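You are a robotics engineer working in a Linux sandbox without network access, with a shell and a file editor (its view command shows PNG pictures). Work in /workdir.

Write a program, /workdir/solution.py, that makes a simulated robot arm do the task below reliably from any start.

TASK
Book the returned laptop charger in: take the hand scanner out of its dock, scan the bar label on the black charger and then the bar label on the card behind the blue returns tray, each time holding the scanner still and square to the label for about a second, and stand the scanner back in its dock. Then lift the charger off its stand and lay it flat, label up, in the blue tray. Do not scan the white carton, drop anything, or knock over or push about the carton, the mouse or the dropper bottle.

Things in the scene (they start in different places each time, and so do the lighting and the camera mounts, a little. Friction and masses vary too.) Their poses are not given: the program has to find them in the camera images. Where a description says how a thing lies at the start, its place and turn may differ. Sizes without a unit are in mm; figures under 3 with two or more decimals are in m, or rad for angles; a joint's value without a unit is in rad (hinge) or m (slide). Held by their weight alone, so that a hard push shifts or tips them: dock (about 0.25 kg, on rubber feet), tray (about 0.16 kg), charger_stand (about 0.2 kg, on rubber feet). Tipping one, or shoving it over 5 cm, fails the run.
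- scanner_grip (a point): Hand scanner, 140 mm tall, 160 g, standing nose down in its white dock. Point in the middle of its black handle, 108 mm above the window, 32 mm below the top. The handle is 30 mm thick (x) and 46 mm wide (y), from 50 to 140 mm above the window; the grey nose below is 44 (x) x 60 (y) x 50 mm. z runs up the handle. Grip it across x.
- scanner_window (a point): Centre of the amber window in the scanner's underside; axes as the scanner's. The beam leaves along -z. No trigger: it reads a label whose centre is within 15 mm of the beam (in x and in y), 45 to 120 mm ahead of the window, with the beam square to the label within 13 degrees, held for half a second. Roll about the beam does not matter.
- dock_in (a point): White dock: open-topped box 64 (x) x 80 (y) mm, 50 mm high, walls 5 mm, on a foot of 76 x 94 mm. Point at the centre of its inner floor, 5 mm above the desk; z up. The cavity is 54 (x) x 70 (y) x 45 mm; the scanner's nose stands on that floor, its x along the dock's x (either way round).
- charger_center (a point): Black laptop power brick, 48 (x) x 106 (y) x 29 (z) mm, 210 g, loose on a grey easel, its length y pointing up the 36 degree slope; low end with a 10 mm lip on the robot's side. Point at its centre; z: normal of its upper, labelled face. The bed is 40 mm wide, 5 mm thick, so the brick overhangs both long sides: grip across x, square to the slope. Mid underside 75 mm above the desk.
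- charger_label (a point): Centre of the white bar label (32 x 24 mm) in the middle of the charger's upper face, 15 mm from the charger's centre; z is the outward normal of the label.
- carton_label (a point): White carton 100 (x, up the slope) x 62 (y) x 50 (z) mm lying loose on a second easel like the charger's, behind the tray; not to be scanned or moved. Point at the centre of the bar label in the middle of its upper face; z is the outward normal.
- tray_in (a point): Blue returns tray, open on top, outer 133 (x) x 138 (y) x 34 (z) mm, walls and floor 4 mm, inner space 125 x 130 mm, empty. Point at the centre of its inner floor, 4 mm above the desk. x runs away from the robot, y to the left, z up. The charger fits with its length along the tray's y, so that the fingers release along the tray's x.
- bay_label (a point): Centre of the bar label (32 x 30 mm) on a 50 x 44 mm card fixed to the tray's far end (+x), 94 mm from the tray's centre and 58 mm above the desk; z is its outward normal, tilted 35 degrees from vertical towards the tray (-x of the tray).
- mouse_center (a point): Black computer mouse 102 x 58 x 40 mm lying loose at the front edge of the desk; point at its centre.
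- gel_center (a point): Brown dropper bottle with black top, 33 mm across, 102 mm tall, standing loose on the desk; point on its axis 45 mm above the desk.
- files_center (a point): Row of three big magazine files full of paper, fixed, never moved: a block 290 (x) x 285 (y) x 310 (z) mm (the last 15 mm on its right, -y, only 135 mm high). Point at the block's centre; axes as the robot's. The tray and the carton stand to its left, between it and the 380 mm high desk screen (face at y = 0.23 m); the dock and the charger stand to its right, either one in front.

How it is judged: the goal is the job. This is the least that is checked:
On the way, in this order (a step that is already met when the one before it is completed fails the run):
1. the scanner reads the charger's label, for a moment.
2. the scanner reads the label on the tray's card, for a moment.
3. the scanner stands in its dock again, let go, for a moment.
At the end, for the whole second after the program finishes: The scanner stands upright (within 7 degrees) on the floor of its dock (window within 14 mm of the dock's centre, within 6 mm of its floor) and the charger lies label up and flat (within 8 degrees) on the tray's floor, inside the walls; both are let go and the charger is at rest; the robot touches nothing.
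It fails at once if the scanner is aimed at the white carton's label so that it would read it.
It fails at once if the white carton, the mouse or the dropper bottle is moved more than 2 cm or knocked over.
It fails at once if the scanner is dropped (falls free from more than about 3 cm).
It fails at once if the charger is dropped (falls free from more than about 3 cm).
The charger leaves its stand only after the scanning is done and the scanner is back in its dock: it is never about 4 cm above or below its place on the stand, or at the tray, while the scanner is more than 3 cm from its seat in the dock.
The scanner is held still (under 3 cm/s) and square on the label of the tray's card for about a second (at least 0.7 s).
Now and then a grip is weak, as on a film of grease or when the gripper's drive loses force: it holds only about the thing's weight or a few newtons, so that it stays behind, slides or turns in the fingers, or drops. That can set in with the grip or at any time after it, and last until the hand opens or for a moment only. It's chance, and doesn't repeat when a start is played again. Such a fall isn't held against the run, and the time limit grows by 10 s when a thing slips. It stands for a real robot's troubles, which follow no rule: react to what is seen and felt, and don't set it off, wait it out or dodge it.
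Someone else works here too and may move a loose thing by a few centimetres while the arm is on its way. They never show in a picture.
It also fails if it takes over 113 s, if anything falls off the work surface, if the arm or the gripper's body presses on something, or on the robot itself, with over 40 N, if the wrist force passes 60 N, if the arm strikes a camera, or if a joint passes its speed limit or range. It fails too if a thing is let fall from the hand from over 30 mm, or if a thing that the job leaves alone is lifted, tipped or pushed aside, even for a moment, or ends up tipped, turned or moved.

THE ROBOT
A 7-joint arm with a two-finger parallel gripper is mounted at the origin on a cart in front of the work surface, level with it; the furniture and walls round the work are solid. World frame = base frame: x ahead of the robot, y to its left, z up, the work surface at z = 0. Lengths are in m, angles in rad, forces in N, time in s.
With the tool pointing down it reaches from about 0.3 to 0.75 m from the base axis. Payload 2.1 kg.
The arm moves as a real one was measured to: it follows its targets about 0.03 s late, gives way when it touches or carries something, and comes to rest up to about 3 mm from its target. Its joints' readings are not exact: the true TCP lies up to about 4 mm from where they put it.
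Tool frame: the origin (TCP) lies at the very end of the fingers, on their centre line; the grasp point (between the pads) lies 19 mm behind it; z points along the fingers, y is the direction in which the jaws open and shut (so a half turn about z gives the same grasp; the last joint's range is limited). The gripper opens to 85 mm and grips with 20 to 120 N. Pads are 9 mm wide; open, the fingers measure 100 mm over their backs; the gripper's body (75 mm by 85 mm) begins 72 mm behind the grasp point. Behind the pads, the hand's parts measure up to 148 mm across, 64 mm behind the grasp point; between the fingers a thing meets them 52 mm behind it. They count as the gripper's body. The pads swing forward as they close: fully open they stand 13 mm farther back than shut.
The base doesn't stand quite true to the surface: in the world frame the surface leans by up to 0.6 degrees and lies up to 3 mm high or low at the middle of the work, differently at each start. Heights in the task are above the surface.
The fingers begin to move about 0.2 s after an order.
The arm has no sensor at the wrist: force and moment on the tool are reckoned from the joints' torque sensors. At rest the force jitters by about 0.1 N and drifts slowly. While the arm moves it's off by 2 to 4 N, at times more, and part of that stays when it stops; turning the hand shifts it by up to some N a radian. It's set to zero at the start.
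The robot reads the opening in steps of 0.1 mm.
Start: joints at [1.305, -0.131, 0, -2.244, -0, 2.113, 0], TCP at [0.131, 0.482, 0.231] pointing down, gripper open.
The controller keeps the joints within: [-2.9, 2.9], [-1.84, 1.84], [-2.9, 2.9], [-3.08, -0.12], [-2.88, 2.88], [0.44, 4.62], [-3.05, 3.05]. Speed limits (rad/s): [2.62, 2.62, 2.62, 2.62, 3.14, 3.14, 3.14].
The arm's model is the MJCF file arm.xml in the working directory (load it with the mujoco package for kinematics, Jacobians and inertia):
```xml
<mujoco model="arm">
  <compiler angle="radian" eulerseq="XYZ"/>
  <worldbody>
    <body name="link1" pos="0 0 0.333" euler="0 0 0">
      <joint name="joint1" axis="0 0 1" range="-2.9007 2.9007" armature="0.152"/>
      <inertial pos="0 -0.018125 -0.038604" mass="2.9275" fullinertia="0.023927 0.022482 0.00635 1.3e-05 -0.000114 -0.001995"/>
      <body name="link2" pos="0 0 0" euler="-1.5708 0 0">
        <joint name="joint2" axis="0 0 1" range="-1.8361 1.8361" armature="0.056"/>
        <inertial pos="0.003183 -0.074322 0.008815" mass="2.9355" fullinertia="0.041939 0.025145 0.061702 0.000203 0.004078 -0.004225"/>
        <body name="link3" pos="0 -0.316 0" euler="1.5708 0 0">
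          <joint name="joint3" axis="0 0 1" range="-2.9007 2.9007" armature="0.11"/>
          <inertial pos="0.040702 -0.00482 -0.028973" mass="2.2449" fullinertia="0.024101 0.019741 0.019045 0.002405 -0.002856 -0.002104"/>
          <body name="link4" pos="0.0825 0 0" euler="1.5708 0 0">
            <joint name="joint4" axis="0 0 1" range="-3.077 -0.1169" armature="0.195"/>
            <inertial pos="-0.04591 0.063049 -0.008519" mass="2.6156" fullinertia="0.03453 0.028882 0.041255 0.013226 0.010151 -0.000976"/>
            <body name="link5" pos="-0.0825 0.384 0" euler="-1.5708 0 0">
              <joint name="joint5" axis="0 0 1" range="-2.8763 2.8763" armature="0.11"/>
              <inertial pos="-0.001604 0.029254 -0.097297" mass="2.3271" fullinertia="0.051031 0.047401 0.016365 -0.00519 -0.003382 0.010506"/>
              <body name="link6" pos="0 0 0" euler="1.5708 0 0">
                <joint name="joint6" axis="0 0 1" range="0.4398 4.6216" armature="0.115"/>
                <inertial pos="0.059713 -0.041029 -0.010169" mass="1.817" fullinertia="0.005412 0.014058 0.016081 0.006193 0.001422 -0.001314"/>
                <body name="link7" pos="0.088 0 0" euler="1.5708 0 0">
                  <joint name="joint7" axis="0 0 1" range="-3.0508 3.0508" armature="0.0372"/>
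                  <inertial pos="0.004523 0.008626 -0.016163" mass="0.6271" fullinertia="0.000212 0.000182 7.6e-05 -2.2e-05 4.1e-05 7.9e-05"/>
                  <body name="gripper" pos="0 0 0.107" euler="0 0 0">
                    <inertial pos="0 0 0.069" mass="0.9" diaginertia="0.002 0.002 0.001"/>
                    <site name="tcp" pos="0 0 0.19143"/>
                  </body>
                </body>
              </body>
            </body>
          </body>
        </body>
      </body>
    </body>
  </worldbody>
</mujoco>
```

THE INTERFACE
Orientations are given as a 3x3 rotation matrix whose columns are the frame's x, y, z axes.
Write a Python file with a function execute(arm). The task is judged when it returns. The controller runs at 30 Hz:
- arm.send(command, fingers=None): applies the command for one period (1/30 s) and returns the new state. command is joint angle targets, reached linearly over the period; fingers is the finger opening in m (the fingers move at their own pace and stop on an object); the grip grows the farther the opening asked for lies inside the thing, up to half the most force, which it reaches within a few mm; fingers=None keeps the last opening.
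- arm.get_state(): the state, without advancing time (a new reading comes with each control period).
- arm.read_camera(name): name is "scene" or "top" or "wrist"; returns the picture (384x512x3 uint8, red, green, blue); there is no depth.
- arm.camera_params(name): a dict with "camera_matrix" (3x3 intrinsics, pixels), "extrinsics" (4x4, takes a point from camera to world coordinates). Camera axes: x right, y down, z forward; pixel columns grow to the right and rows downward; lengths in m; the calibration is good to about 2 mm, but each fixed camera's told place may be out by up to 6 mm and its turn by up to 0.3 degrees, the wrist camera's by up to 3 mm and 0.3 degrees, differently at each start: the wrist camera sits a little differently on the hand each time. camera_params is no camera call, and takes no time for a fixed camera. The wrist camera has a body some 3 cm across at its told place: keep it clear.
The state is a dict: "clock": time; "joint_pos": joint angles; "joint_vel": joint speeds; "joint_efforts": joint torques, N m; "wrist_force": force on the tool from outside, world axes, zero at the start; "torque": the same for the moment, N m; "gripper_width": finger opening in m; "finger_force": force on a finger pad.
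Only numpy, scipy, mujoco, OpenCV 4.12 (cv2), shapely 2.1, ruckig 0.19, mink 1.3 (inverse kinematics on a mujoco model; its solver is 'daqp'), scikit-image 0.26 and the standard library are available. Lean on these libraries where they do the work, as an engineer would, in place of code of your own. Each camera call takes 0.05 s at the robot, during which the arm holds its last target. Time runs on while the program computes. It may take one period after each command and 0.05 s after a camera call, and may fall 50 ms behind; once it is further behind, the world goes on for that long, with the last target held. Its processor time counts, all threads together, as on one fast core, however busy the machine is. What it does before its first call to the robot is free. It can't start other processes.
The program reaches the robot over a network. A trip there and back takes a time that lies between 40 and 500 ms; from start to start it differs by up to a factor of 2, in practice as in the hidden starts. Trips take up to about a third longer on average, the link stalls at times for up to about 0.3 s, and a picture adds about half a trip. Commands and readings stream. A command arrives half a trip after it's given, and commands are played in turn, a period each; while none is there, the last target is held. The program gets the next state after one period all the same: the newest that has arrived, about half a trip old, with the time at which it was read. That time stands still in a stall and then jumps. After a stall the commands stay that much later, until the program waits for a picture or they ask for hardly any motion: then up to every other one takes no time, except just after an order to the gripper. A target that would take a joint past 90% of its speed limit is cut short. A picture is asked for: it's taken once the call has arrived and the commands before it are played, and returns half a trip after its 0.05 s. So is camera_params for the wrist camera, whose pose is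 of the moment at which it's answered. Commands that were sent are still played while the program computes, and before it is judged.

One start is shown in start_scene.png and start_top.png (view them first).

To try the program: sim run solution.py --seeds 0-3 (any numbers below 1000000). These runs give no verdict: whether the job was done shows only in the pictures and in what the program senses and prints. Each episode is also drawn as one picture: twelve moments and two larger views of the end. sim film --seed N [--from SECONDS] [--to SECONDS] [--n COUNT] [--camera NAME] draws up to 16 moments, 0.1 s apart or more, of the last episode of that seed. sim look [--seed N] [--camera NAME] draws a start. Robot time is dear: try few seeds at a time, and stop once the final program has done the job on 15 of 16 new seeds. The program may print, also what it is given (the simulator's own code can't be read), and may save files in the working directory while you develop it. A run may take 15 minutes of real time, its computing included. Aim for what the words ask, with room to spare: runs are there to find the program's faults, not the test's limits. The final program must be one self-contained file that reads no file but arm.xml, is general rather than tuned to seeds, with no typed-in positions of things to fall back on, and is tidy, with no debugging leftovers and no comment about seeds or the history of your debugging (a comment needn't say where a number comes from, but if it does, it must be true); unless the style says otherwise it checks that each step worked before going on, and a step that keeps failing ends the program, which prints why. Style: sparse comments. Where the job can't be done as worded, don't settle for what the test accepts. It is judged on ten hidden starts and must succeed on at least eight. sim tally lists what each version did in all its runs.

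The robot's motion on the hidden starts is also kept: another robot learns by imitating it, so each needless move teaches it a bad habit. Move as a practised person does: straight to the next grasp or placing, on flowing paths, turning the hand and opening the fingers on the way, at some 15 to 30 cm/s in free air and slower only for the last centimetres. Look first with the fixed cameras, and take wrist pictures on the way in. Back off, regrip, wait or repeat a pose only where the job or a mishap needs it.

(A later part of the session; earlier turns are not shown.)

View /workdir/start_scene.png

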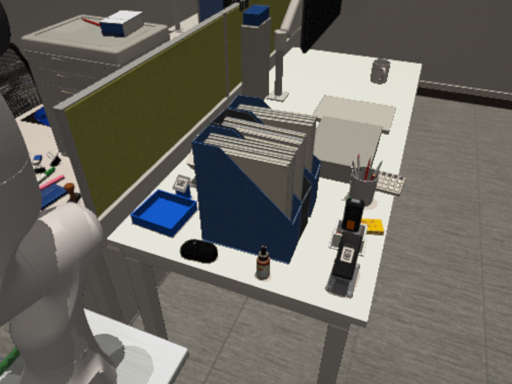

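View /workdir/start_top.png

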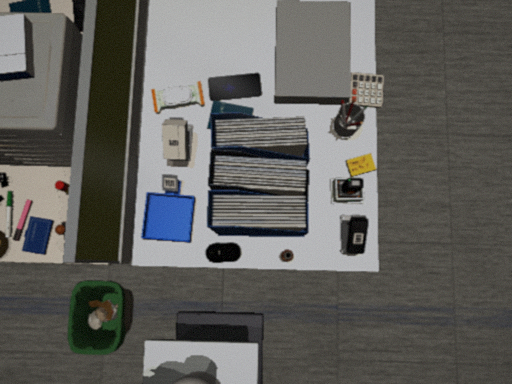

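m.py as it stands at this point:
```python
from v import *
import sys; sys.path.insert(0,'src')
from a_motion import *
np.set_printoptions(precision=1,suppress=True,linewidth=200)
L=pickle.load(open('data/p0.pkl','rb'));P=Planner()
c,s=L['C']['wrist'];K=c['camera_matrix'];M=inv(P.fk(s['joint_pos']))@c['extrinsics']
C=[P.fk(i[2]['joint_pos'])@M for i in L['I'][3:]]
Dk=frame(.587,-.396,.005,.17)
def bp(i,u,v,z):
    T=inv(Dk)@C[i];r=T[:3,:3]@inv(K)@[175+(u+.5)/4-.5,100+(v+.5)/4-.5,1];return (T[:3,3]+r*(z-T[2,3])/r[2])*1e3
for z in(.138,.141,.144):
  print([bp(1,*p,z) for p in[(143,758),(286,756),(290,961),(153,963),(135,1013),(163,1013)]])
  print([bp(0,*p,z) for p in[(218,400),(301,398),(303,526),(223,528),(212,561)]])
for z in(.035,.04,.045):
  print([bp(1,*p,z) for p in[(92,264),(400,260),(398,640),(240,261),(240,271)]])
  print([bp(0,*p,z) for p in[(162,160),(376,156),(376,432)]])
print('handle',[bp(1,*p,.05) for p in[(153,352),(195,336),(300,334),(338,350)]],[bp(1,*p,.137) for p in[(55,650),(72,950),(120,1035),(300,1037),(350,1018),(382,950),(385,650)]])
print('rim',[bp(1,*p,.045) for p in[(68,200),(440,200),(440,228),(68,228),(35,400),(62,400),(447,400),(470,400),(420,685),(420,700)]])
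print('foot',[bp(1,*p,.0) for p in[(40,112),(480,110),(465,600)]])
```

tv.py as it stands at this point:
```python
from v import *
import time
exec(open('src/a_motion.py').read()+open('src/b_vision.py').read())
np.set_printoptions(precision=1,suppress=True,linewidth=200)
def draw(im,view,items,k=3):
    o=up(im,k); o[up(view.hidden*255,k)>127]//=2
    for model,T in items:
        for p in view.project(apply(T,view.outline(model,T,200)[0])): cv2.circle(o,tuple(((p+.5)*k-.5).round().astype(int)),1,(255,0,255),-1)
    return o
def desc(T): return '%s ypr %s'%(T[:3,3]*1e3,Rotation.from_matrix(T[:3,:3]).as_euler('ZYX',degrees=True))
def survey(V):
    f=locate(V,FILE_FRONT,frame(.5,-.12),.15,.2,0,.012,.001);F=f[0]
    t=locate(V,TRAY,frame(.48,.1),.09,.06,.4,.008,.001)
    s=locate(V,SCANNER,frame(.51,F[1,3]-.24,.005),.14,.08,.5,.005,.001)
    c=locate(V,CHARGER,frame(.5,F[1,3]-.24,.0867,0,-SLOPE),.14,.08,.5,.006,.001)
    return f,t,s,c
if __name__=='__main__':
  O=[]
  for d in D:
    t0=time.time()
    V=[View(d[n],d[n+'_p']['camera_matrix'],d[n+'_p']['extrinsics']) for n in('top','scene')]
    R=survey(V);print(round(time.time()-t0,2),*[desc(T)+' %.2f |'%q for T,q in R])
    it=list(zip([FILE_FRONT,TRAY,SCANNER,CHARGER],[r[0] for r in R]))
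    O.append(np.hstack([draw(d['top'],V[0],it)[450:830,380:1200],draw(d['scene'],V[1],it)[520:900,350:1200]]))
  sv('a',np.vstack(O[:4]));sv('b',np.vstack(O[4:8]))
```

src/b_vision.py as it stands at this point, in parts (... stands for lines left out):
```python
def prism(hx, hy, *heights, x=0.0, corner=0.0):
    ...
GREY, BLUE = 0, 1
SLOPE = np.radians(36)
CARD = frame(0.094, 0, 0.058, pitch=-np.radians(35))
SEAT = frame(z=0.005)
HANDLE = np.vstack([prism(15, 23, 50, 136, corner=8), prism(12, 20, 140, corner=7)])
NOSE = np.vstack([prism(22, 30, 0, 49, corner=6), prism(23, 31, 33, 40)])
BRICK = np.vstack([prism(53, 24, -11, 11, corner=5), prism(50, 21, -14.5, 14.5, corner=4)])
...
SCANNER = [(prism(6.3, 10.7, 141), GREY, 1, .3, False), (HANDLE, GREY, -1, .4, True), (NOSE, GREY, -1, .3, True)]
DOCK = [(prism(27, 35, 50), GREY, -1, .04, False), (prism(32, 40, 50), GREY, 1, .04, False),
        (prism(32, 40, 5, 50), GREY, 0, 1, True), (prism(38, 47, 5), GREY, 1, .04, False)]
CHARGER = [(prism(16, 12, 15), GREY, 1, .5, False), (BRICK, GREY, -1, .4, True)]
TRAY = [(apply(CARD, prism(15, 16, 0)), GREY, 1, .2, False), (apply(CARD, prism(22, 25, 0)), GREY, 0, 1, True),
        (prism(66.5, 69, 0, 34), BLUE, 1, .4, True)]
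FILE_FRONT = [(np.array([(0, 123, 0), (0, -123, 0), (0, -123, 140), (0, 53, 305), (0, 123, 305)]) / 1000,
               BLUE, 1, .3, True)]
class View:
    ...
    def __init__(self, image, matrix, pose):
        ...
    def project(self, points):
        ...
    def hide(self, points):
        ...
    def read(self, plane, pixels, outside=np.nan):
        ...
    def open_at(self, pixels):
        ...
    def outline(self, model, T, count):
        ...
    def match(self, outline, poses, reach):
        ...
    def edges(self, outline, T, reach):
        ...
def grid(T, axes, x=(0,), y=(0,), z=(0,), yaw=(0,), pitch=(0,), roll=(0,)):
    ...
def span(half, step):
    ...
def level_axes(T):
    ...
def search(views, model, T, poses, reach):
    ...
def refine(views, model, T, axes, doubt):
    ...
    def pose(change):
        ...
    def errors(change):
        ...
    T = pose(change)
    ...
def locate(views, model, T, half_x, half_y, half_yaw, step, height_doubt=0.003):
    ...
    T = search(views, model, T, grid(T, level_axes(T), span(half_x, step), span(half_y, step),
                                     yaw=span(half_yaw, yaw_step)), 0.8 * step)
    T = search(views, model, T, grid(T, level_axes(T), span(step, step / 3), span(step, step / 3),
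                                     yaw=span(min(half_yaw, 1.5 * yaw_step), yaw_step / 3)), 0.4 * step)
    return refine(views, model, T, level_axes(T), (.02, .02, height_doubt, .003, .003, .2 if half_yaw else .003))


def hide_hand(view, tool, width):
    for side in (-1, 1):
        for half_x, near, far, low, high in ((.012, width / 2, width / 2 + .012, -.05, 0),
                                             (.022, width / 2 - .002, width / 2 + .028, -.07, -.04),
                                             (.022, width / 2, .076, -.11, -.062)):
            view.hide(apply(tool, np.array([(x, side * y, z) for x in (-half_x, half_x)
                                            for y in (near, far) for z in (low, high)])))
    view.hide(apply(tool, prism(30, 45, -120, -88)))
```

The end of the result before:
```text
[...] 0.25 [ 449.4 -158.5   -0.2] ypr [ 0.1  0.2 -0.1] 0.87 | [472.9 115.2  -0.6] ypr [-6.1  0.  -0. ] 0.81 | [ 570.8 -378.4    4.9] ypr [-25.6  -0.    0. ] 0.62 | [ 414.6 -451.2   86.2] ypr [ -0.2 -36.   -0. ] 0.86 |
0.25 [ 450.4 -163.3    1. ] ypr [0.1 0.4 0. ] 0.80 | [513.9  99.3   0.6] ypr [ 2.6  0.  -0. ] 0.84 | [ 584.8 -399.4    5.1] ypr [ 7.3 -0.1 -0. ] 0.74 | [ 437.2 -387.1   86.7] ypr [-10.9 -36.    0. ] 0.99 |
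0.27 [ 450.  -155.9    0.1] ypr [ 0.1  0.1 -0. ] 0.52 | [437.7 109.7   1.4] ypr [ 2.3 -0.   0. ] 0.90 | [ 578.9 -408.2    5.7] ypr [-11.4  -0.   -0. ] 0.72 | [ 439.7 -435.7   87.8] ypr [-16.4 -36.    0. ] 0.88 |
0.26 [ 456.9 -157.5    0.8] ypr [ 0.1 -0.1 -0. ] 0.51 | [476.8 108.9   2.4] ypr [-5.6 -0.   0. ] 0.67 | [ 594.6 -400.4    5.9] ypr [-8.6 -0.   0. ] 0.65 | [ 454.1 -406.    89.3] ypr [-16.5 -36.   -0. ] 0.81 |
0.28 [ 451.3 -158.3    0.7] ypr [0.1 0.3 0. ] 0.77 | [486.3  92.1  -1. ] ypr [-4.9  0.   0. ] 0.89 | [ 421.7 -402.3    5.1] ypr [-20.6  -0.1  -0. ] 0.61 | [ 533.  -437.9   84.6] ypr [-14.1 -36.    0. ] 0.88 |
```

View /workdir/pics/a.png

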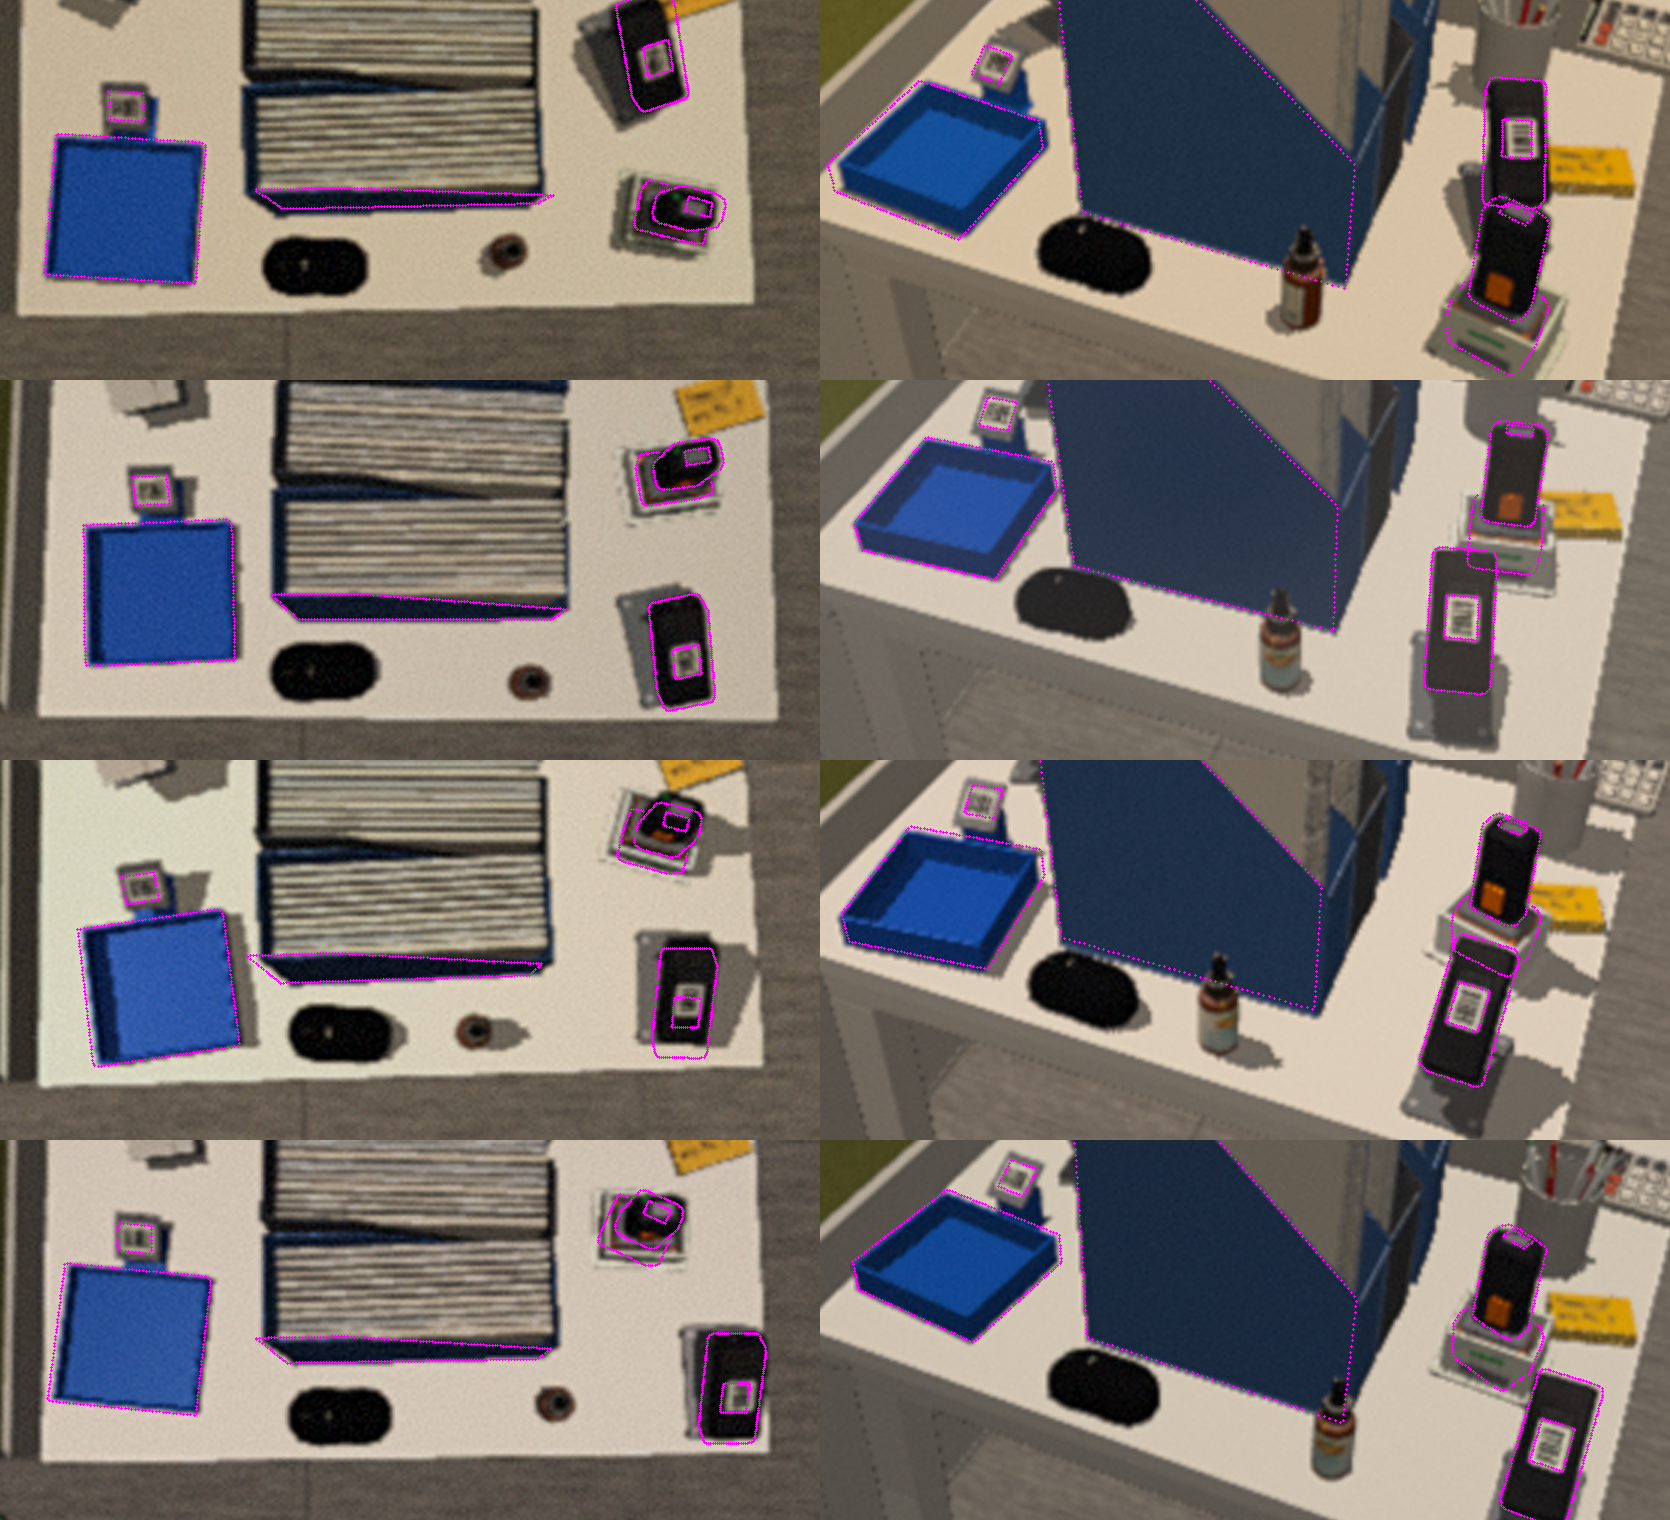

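```bash
cd /workdir; sed -i 's/t=locate(V,/t=locate(V[:1],/; s/s=locate(V,/s=locate(V[:1],/; s/c=locate(V,/c=locate(V[:1],/; s/\.14,\.08,\.5,\.005/.14,.08,.5,.004/' tv.py; OMP_NUM_THREADS=1 python tv.py
cat > tw.py <<'E'
from tv import *
L=pickle.load(open('data/p0.pkl','rb'));P=Planner()
c,s=L['C']['wrist'];K=c['camera_matrix'];M=inv(P.fk(s['joint_pos']))@c['extrinsics']
I=L['I'][3:];O=[]
def view(i):
    tool=P.fk(I[i][2]['joint_pos']);v=View(I[i][1],K,tool@M);hide_hand(v,tool,I[i][2]['gripper_width']);return v,tool
def show(n,r):print(n,desc(r[0]),'%.2f'%r[1],'%.3f'%(time.time()-t0));return r[0]
S0=frame(.6,-.38,.005,.05);C0=frame(.44,-.38,.0867,.1,-SLOPE);T0=frame(.46,.11,0,0)
for i in(0,1):
  t0=time.time();v,tool=view(i);S=show('S',locate([v],SCANNER,S0,.05,.05,.25,.003))
  if i==0:C=show('C',locate([v],CHARGER,C0,.05,.05,.25,.004))
  v.hide(apply(S,HANDLE));v.hide(apply(S,NOSE));Dk=show('D',locate([v],DOCK,S@inv(SEAT),.008,.008,.1,.002))
  O.append(draw(I[i][1],v,[(SCANNER,S),(DOCK,Dk),(CHARGER,C)],2))
H0=inv(frame(z=.089)@frame(yaw=np.pi/2,roll=np.pi))
for i in(3,4,5,8,9):
  t0=time.time();v,tool=view(i);ax=tool@frame(z=-.019)
  S=search([v],SCANNER,tool@H0,grid(tool@H0,ax,span(.012,.003),span(.003,.003),np.arange(-.006,.045,.006),pitch=span(.4,.04)),.002)
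  S,q=refine([v],SCANNER,S,ax,(.01,.003,.02,.01,.1,.02));show('H',(inv(tool)@S@inv(H0),q))
  v.hide(apply(S,HANDLE));v.hide(apply(S,NOSE));it=[(SCANNER,S)]
  if i in(3,4,8):it.append((CHARGER,show('C',locate([v],CHARGER,C0,.05,.05,.25,.004))))
  if i==5:it.append((TRAY,show('T',locate([v],TRAY,T0,.05,.05,.25,.005))))
  if i in(3,4,8,9):it.append((DOCK,show('D',locate([v],DOCK,S0@inv(SEAT),.05,.05,.2,.0025))))
  O.append(draw(I[i][1],v,it,2))
t0=time.time();v,tool=view(10);C=show('C',locate([v],CHARGER,C0,.05,.05,.25,.004));O.append(draw(I[10][1],v,[(CHARGER,C)],2))
sv('a',np.vstack([np.hstack([o[50:700,250:930] for o in O[i:i+3]]) for i in(0,3)]+[np.hstack([o[50:700,250:930] for o in O[5:]])]))
E
OMP_NUM_THREADS=1 python tw.py
```

View /workdir/pics/a.png

```text
0.2 [ 450.7 -161.5    1.3] ypr [0.1 0.1 0. ] 0.73 | [451.6 112.   -0.1] ypr [-4.5  0.   0. ] 0.93 | [ 437.3 -406.3    5. ] ypr [-12.3   0.   -0. ] 0.95 | [ 582.6 -381.5   86.7] ypr [ 21.2 -36.   -0. ] 1.00 |
0.23 [ 454.6 -159.7    0.1] ypr [0.1 0.3 0. ] 0.82 | [478.2  94.8  -0.1] ypr [ 2.5 -0.   0. ] 0.93 | [ 591.5 -399.1    5. ] ypr [ 8.1 -0.  -0. ] 0.98 | [ 421.4 -391.    86.6] ypr [ 13.1 -36.   -0. ] 1.00 |
0.21 [ 455.5 -149.6   -0.3] ypr [0.  0.2 0. ] 0.78 | [454.5  89.3  -0.1] ypr [6.5 0.  0. ] 0.89 | [ 591.6 -402.5    5. ] ypr [-16.2  -0.1   0. ] 0.96 | [ 432.3 -409.6   86.7] ypr [ -2.8 -36.   -0. ] 0.97 |
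0.21 [ 449.4 -158.5   -0.2] ypr [ 0.1  0.2 -0.1] 0.87 | [473.7 112.2  -0.2] ypr [-6.6 -0.   0. ] 0.90 | [ 574.6 -385.8    4.9] ypr [-2.3 -0.1 -0. ] 0.91 | [ 417.1 -455.7   86.6] ypr [  0.6 -36.   -0. ] 1.00 |
0.21 [ 450.4 -163.3    1. ] ypr [0.1 0.4 0. ] 0.80 | [513.3  98.6  -0.2] ypr [ 2.5 -0.   0. ] 0.90 | [ 585.1 -400.9    4.9] ypr [ 6.6 -0.  -0. ] 0.94 | [ 436.2 -386.3   86.7] ypr [-12.2 -36.   -0. ] 1.00 |
0.22 [ 450.  -155.9    0.1] ypr [ 0.1  0.1 -0. ] 0.52 | [437.  108.5  -0.2] ypr [2.2 0.  0. ] 0.93 | [ 578.4 -409.7    4.9] ypr [-13.   -0.1  -0. ] 0.82 | [ 434.1 -433.5   86.7] ypr [-17.4 -36.    0. ] 0.99 |
0.25 [ 456.9 -157.5    0.8] ypr [ 0.1 -0.1 -0. ] 0.51 | [475.3 107.   -0.1] ypr [-5.7  0.   0. ] 0.89 | [ 593.8 -407.2    4.9] ypr [-7.2 -0.1 -0. ] 0.95 | [ 450.8 -408.8   86.8] ypr [-15.7 -36.    0. ] 0.98 |
0.2 [ 451.3 -158.3    0.7] ypr [0.1 0.3 0. ] 0.77 | [486.9  91.5  -0.1] ypr [-4.5 -0.   0. ] 0.91 | [ 421.6 -403.1    5. ] ypr [-20.5  -0.1  -0. ] 0.99 | [ 536.9 -437.5   86.7] ypr [-14.6 -36.    0. ] 0.99 |
S [ 588.  -394.9    3.4] ypr [11.1 -0.2  0. ] 0.99 0.051
C [ 410.4 -387.3   81. ] ypr [ 13.9 -36.1  -0. ] 0.95 0.078
D [ 588.5 -396.1   -0.3] ypr [ 8.9 -0.2  0. ] 0.24 0.096
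S [ 588.3 -395.3    4.9] ypr [10. -0.  0.] 0.89 0.046
D [ 588.3 -396.5    0.5] ypr [ 8.9 -0.   0. ] 0.63 0.063
H [-8.8 -1.3 24.8] ypr [-0.2 18.7  0.3] 0.23 0.032
C [ 411.  -387.5   80.2] ypr [ 13.8 -36.1  -0. ] 0.96 0.057
D [ 590.4 -407.5    0.2] ypr [ 8.8 -0.   0. ] 0.44 0.099
H [-1.5 -1.3 25.7] ypr [-0.3 20.1  0.5] 0.08 0.034
C [ 422.9 -389.7   86.5] ypr [ 13. -36.   0.] 0.81 0.059
D [ 590.5 -397.5    3. ] ypr [ 8.6 -0.   0. ] 0.50 0.105
H [-2.1 -1.2 28.5] ypr [-0.5 19.   0.7] 0.20 0.036
T [474.2  94.3   4. ] ypr [ 3.1 -0.   0. ] 0.75 0.062
H [-10.4  -1.3  25.6] ypr [-0.2 20.2  0.4] 0.29 0.038
C [ 409.9 -386.8   80.6] ypr [ 13.9 -36.1  -0. ] 0.94 0.066
D [ 589.8 -406.9    0.6] ypr [ 8.9 -0.  -0. ] 0.40 0.117
H [-8.3 -1.1 24. ] ypr [-0.2 19.3  0.6] 0.27 0.037
D [ 589.6 -397.     0.4] ypr [ 8.8 -0.  -0. ] 0.39 0.084
C [ 425.1 -392.    88. ] ypr [ 12.1 -36.   -0.1] 0.94 0.032
```

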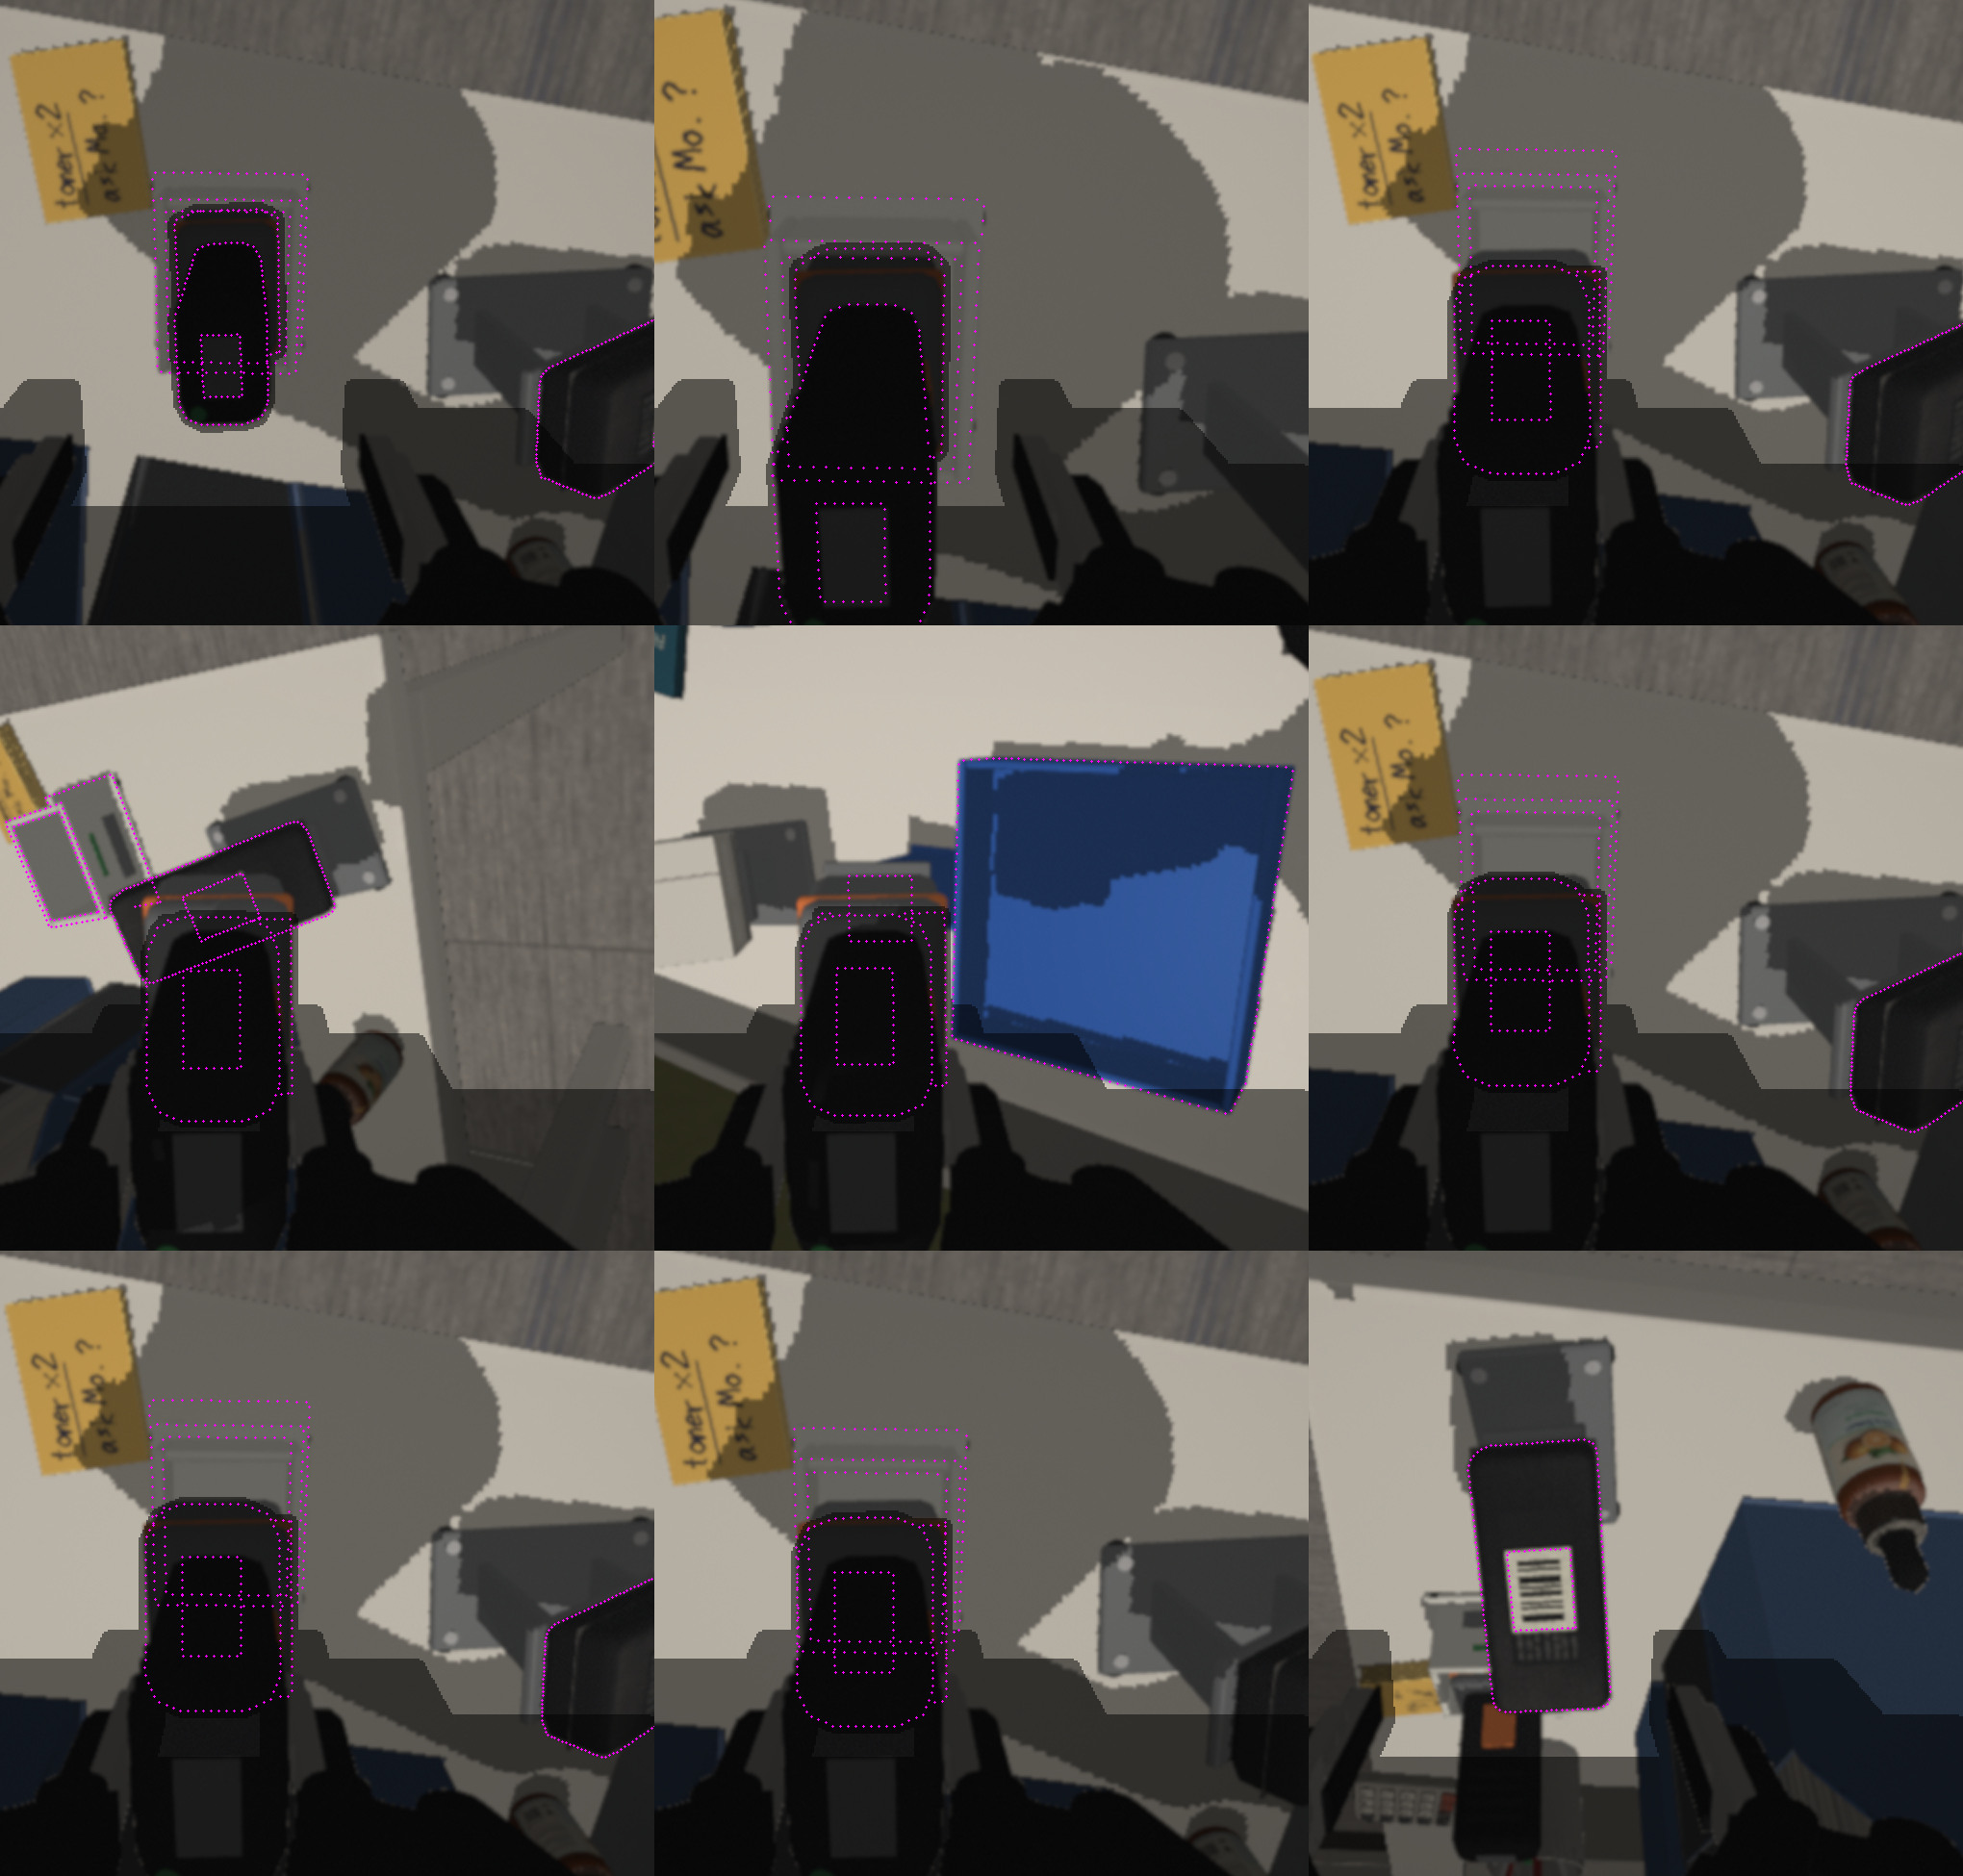

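```bash
cd /workdir; python - <<'E'
s=open('src/b_vision.py').read()
i=s.index('def hide_hand')
s=s[:i]+'''def hide_hand(view, tool, width):
    for side in (-1, 1):
        for half_x, near, far, low, high in ((.005, width / 2, width / 2 + .009, -.045, 0),
                                             (.013, width / 2 + .003, width / 2 + .028, -.065, -.045),
                                             (.018, width / 2 + .012, .076, -.1, -.068)):
            view.hide(apply(tool, np.array([(x, side * y, z) for x in (-half_x, half_x)
                                            for y in (near, far) for z in (low, high)])))
'''
open('src/b_vision.py','w').write(s)
E
cat >> tw.py <<'E'
C=frame(.42,-.39,.086,.22,-SLOPE)
O=[]
for i,box in((0,(150,320,380,512)),(4,(100,220,160,320)),(10,(110,280,200,330))):
    v,tool=view(i)
    C=locate([v],CHARGER,C,.03,.03,.25,.004)[0]
    C1,q=refine([v],CHARGER,C,level_axes(C),(.02,.02,.02,.1,.1,.1));print(i,desc(C1),q)
    o=draw(np.clip(I[i][1]*1.7,0,255).astype('u1'),v,[(CHARGER,C)],5)[box[0]*5:box[1]*5,box[2]*5:box[3]*5];O.append(np.pad(o,((0,850-len(o)),(0,0),(0,0))))
sv('b',np.hstack(O))
E
OMP_NUM_THREADS=1 python tw.py
```

View /workdir/pics/b.png

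```text
S [ 588.  -394.9    3.4] ypr [11.1 -0.2  0. ] 0.99 0.045
C [ 409.7 -387.3   79.8] ypr [ 13.5 -36.1  -0. ] 0.95 0.070
D [ 588.5 -396.1   -0.3] ypr [ 8.9 -0.2  0. ] 0.24 0.088
S [ 587.9 -395.1    6. ] ypr [10.9 -0.2 -0.1] 0.93 0.044
D [ 588.5 -396.7    1.2] ypr [ 8.9 -0.2 -0. ] 0.59 0.062
H [ 0.9 -0.6 -1.3] ypr [-0.5 -0.2 -0.5] 0.97 0.031
C [ 410.4 -387.5   79. ] ypr [ 13.4 -36.1  -0. ] 0.95 0.056
D [ 590.6 -407.5    0.2] ypr [ 8.4 -0.   0. ] 0.43 0.100
H [ 0.7 -0.6 -1.2] ypr [-0.5 -1.1 -0.5] 0.57 0.031
C [ 422.9 -389.7   86.5] ypr [ 12.9 -36.    0. ] 1.00 0.053
D [ 590.5 -397.5    3. ] ypr [ 8.6 -0.   0. ] 0.52 0.096
H [ 0.7 -0.7 -1.8] ypr [-0.4 -0.2 -0.5] 0.86 0.030
T [474.2  94.4   3.6] ypr [ 3.1 -0.   0. ] 0.98 0.051
H [ 0.9 -0.6 -1.3] ypr [-0.5 -0.2 -0.5] 0.96 0.031
C [ 409.4 -386.8   79.7] ypr [ 13.5 -36.1  -0. ] 0.95 0.055
D [ 589.7 -406.9    0.7] ypr [ 8.9 -0.  -0. ] 0.42 0.096
H [ 0.6 -0.6 -1.9] ypr [-0.5 -0.1 -0.6] 0.96 0.033
D [ 589.6 -397.     0.4] ypr [ 8.9 -0.  -0. ] 0.39 0.076
C [ 425.1 -392.    88. ] ypr [ 12.1 -36.   -0.1] 0.94 0.032
0 [ 408.3 -386.5   77.6] ypr [ 14.  -35.8  -0.7] 0.9451968853290265
4 [ 423.8 -389.9   85.6] ypr [ 12.8 -37.8   3.4] 0.5737094879150391
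10 [ 424.6 -392.    88.3] ypr [ 12.4 -37.2  -1.3] 0.938618278503418
```

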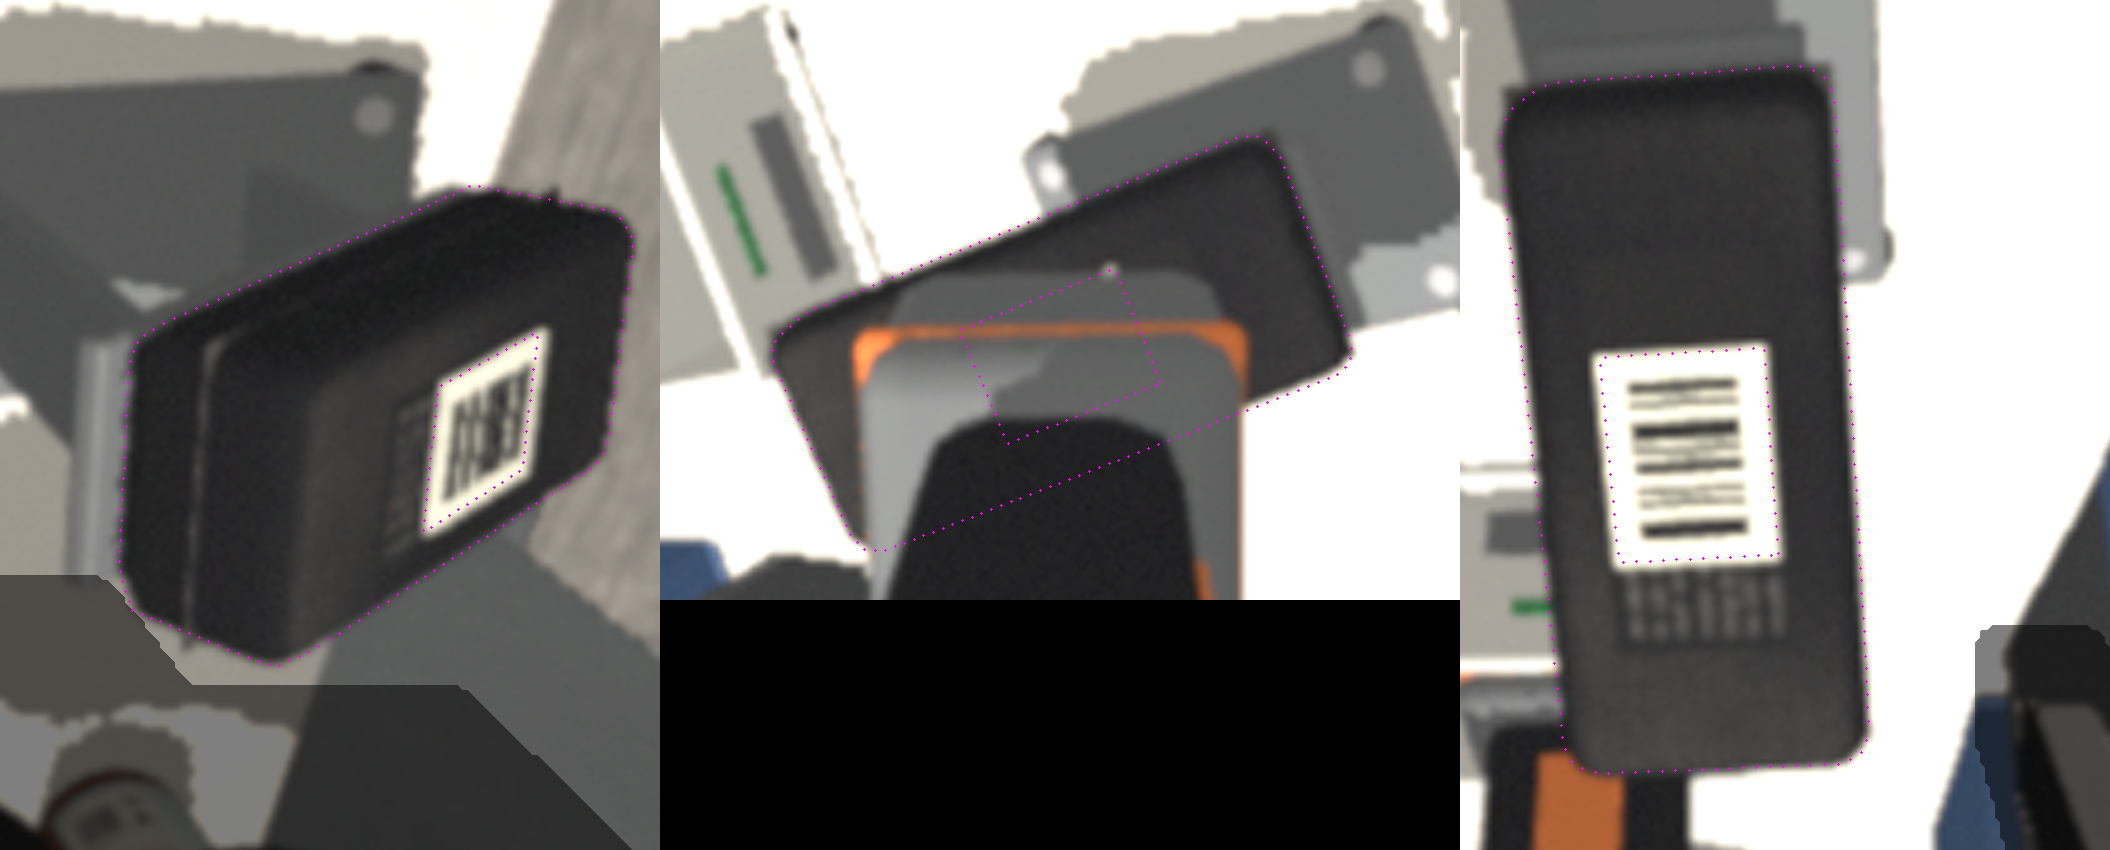

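```bash
cd /workdir; cat > t3.py <<'E'
exec(open('tw.py').read().split('S0=')[0])
g=I[0][1].astype(float).mean(2)
pts=[]
for c in list(range(4,120,6))+list(range(410,500,6)):
    r0=int(5+c*.183);seg=g[max(r0-6,0):r0+9,c];d=np.diff(seg);k=d.argmax()
    if 0<k<len(d)-1:pts.append((c,max(r0-6,0)+k+.5*(d[k-1]-d[k+1])/(d[k-1]-2*d[k]+d[k+1])))
pts=np.array(pts);print(pts[:,1]-np.polyval(np.polyfit(*pts.T,1),pts[:,0]))
Dk=frame(.5885,-.3965,0,np.radians(8.9))
O=[]
for i,z in((3,.05),(3,.005),(1,.05),(8,.05)):
    v,tool=view(i);X,Y=np.meshgrid(np.arange(.05,-.05,-.0002),np.arange(-.07,.06,.0002))
    uv=v.project(apply(Dk,np.stack([X,Y,X*0+z],-1)));o=np.clip((v.read(v.grey,uv,0)-82)*9,0,255).astype('u1');o=np.dstack([o]*3)
    for a,b in((27,35),(32,40),(38,47)):
        m=np.zeros(o.shape[:2],'u1');cv2.rectangle(m,(250-a*5,350-b*5),(250+a*5,350+b*5),1);m[::2]=0;m[:,::2]=m[:,::2];o[m>0]=(255,0,0)
        o[350-b*5,250-a*5:250+a*5:3]=(255,0,0)
    O.append(o)
sv('a',np.hstack(O))
E
python t3.py
```

View /workdir/pics/a.png

```text
[-0.1 -0.1 -0.2 -0.2 -0.1  0.1  0.2  0.2  0.2  0.2  0.1  0.  -0.  -0.1 -0.1 -0.2 -0.1 -0.2  0.1  0.3 -0.1 -0.2 -0.2 -0.2 -0.1 -0.   0.2  0.1  0.2  0.2  0.1  0.1  0.  -0.1 -0.1]
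```

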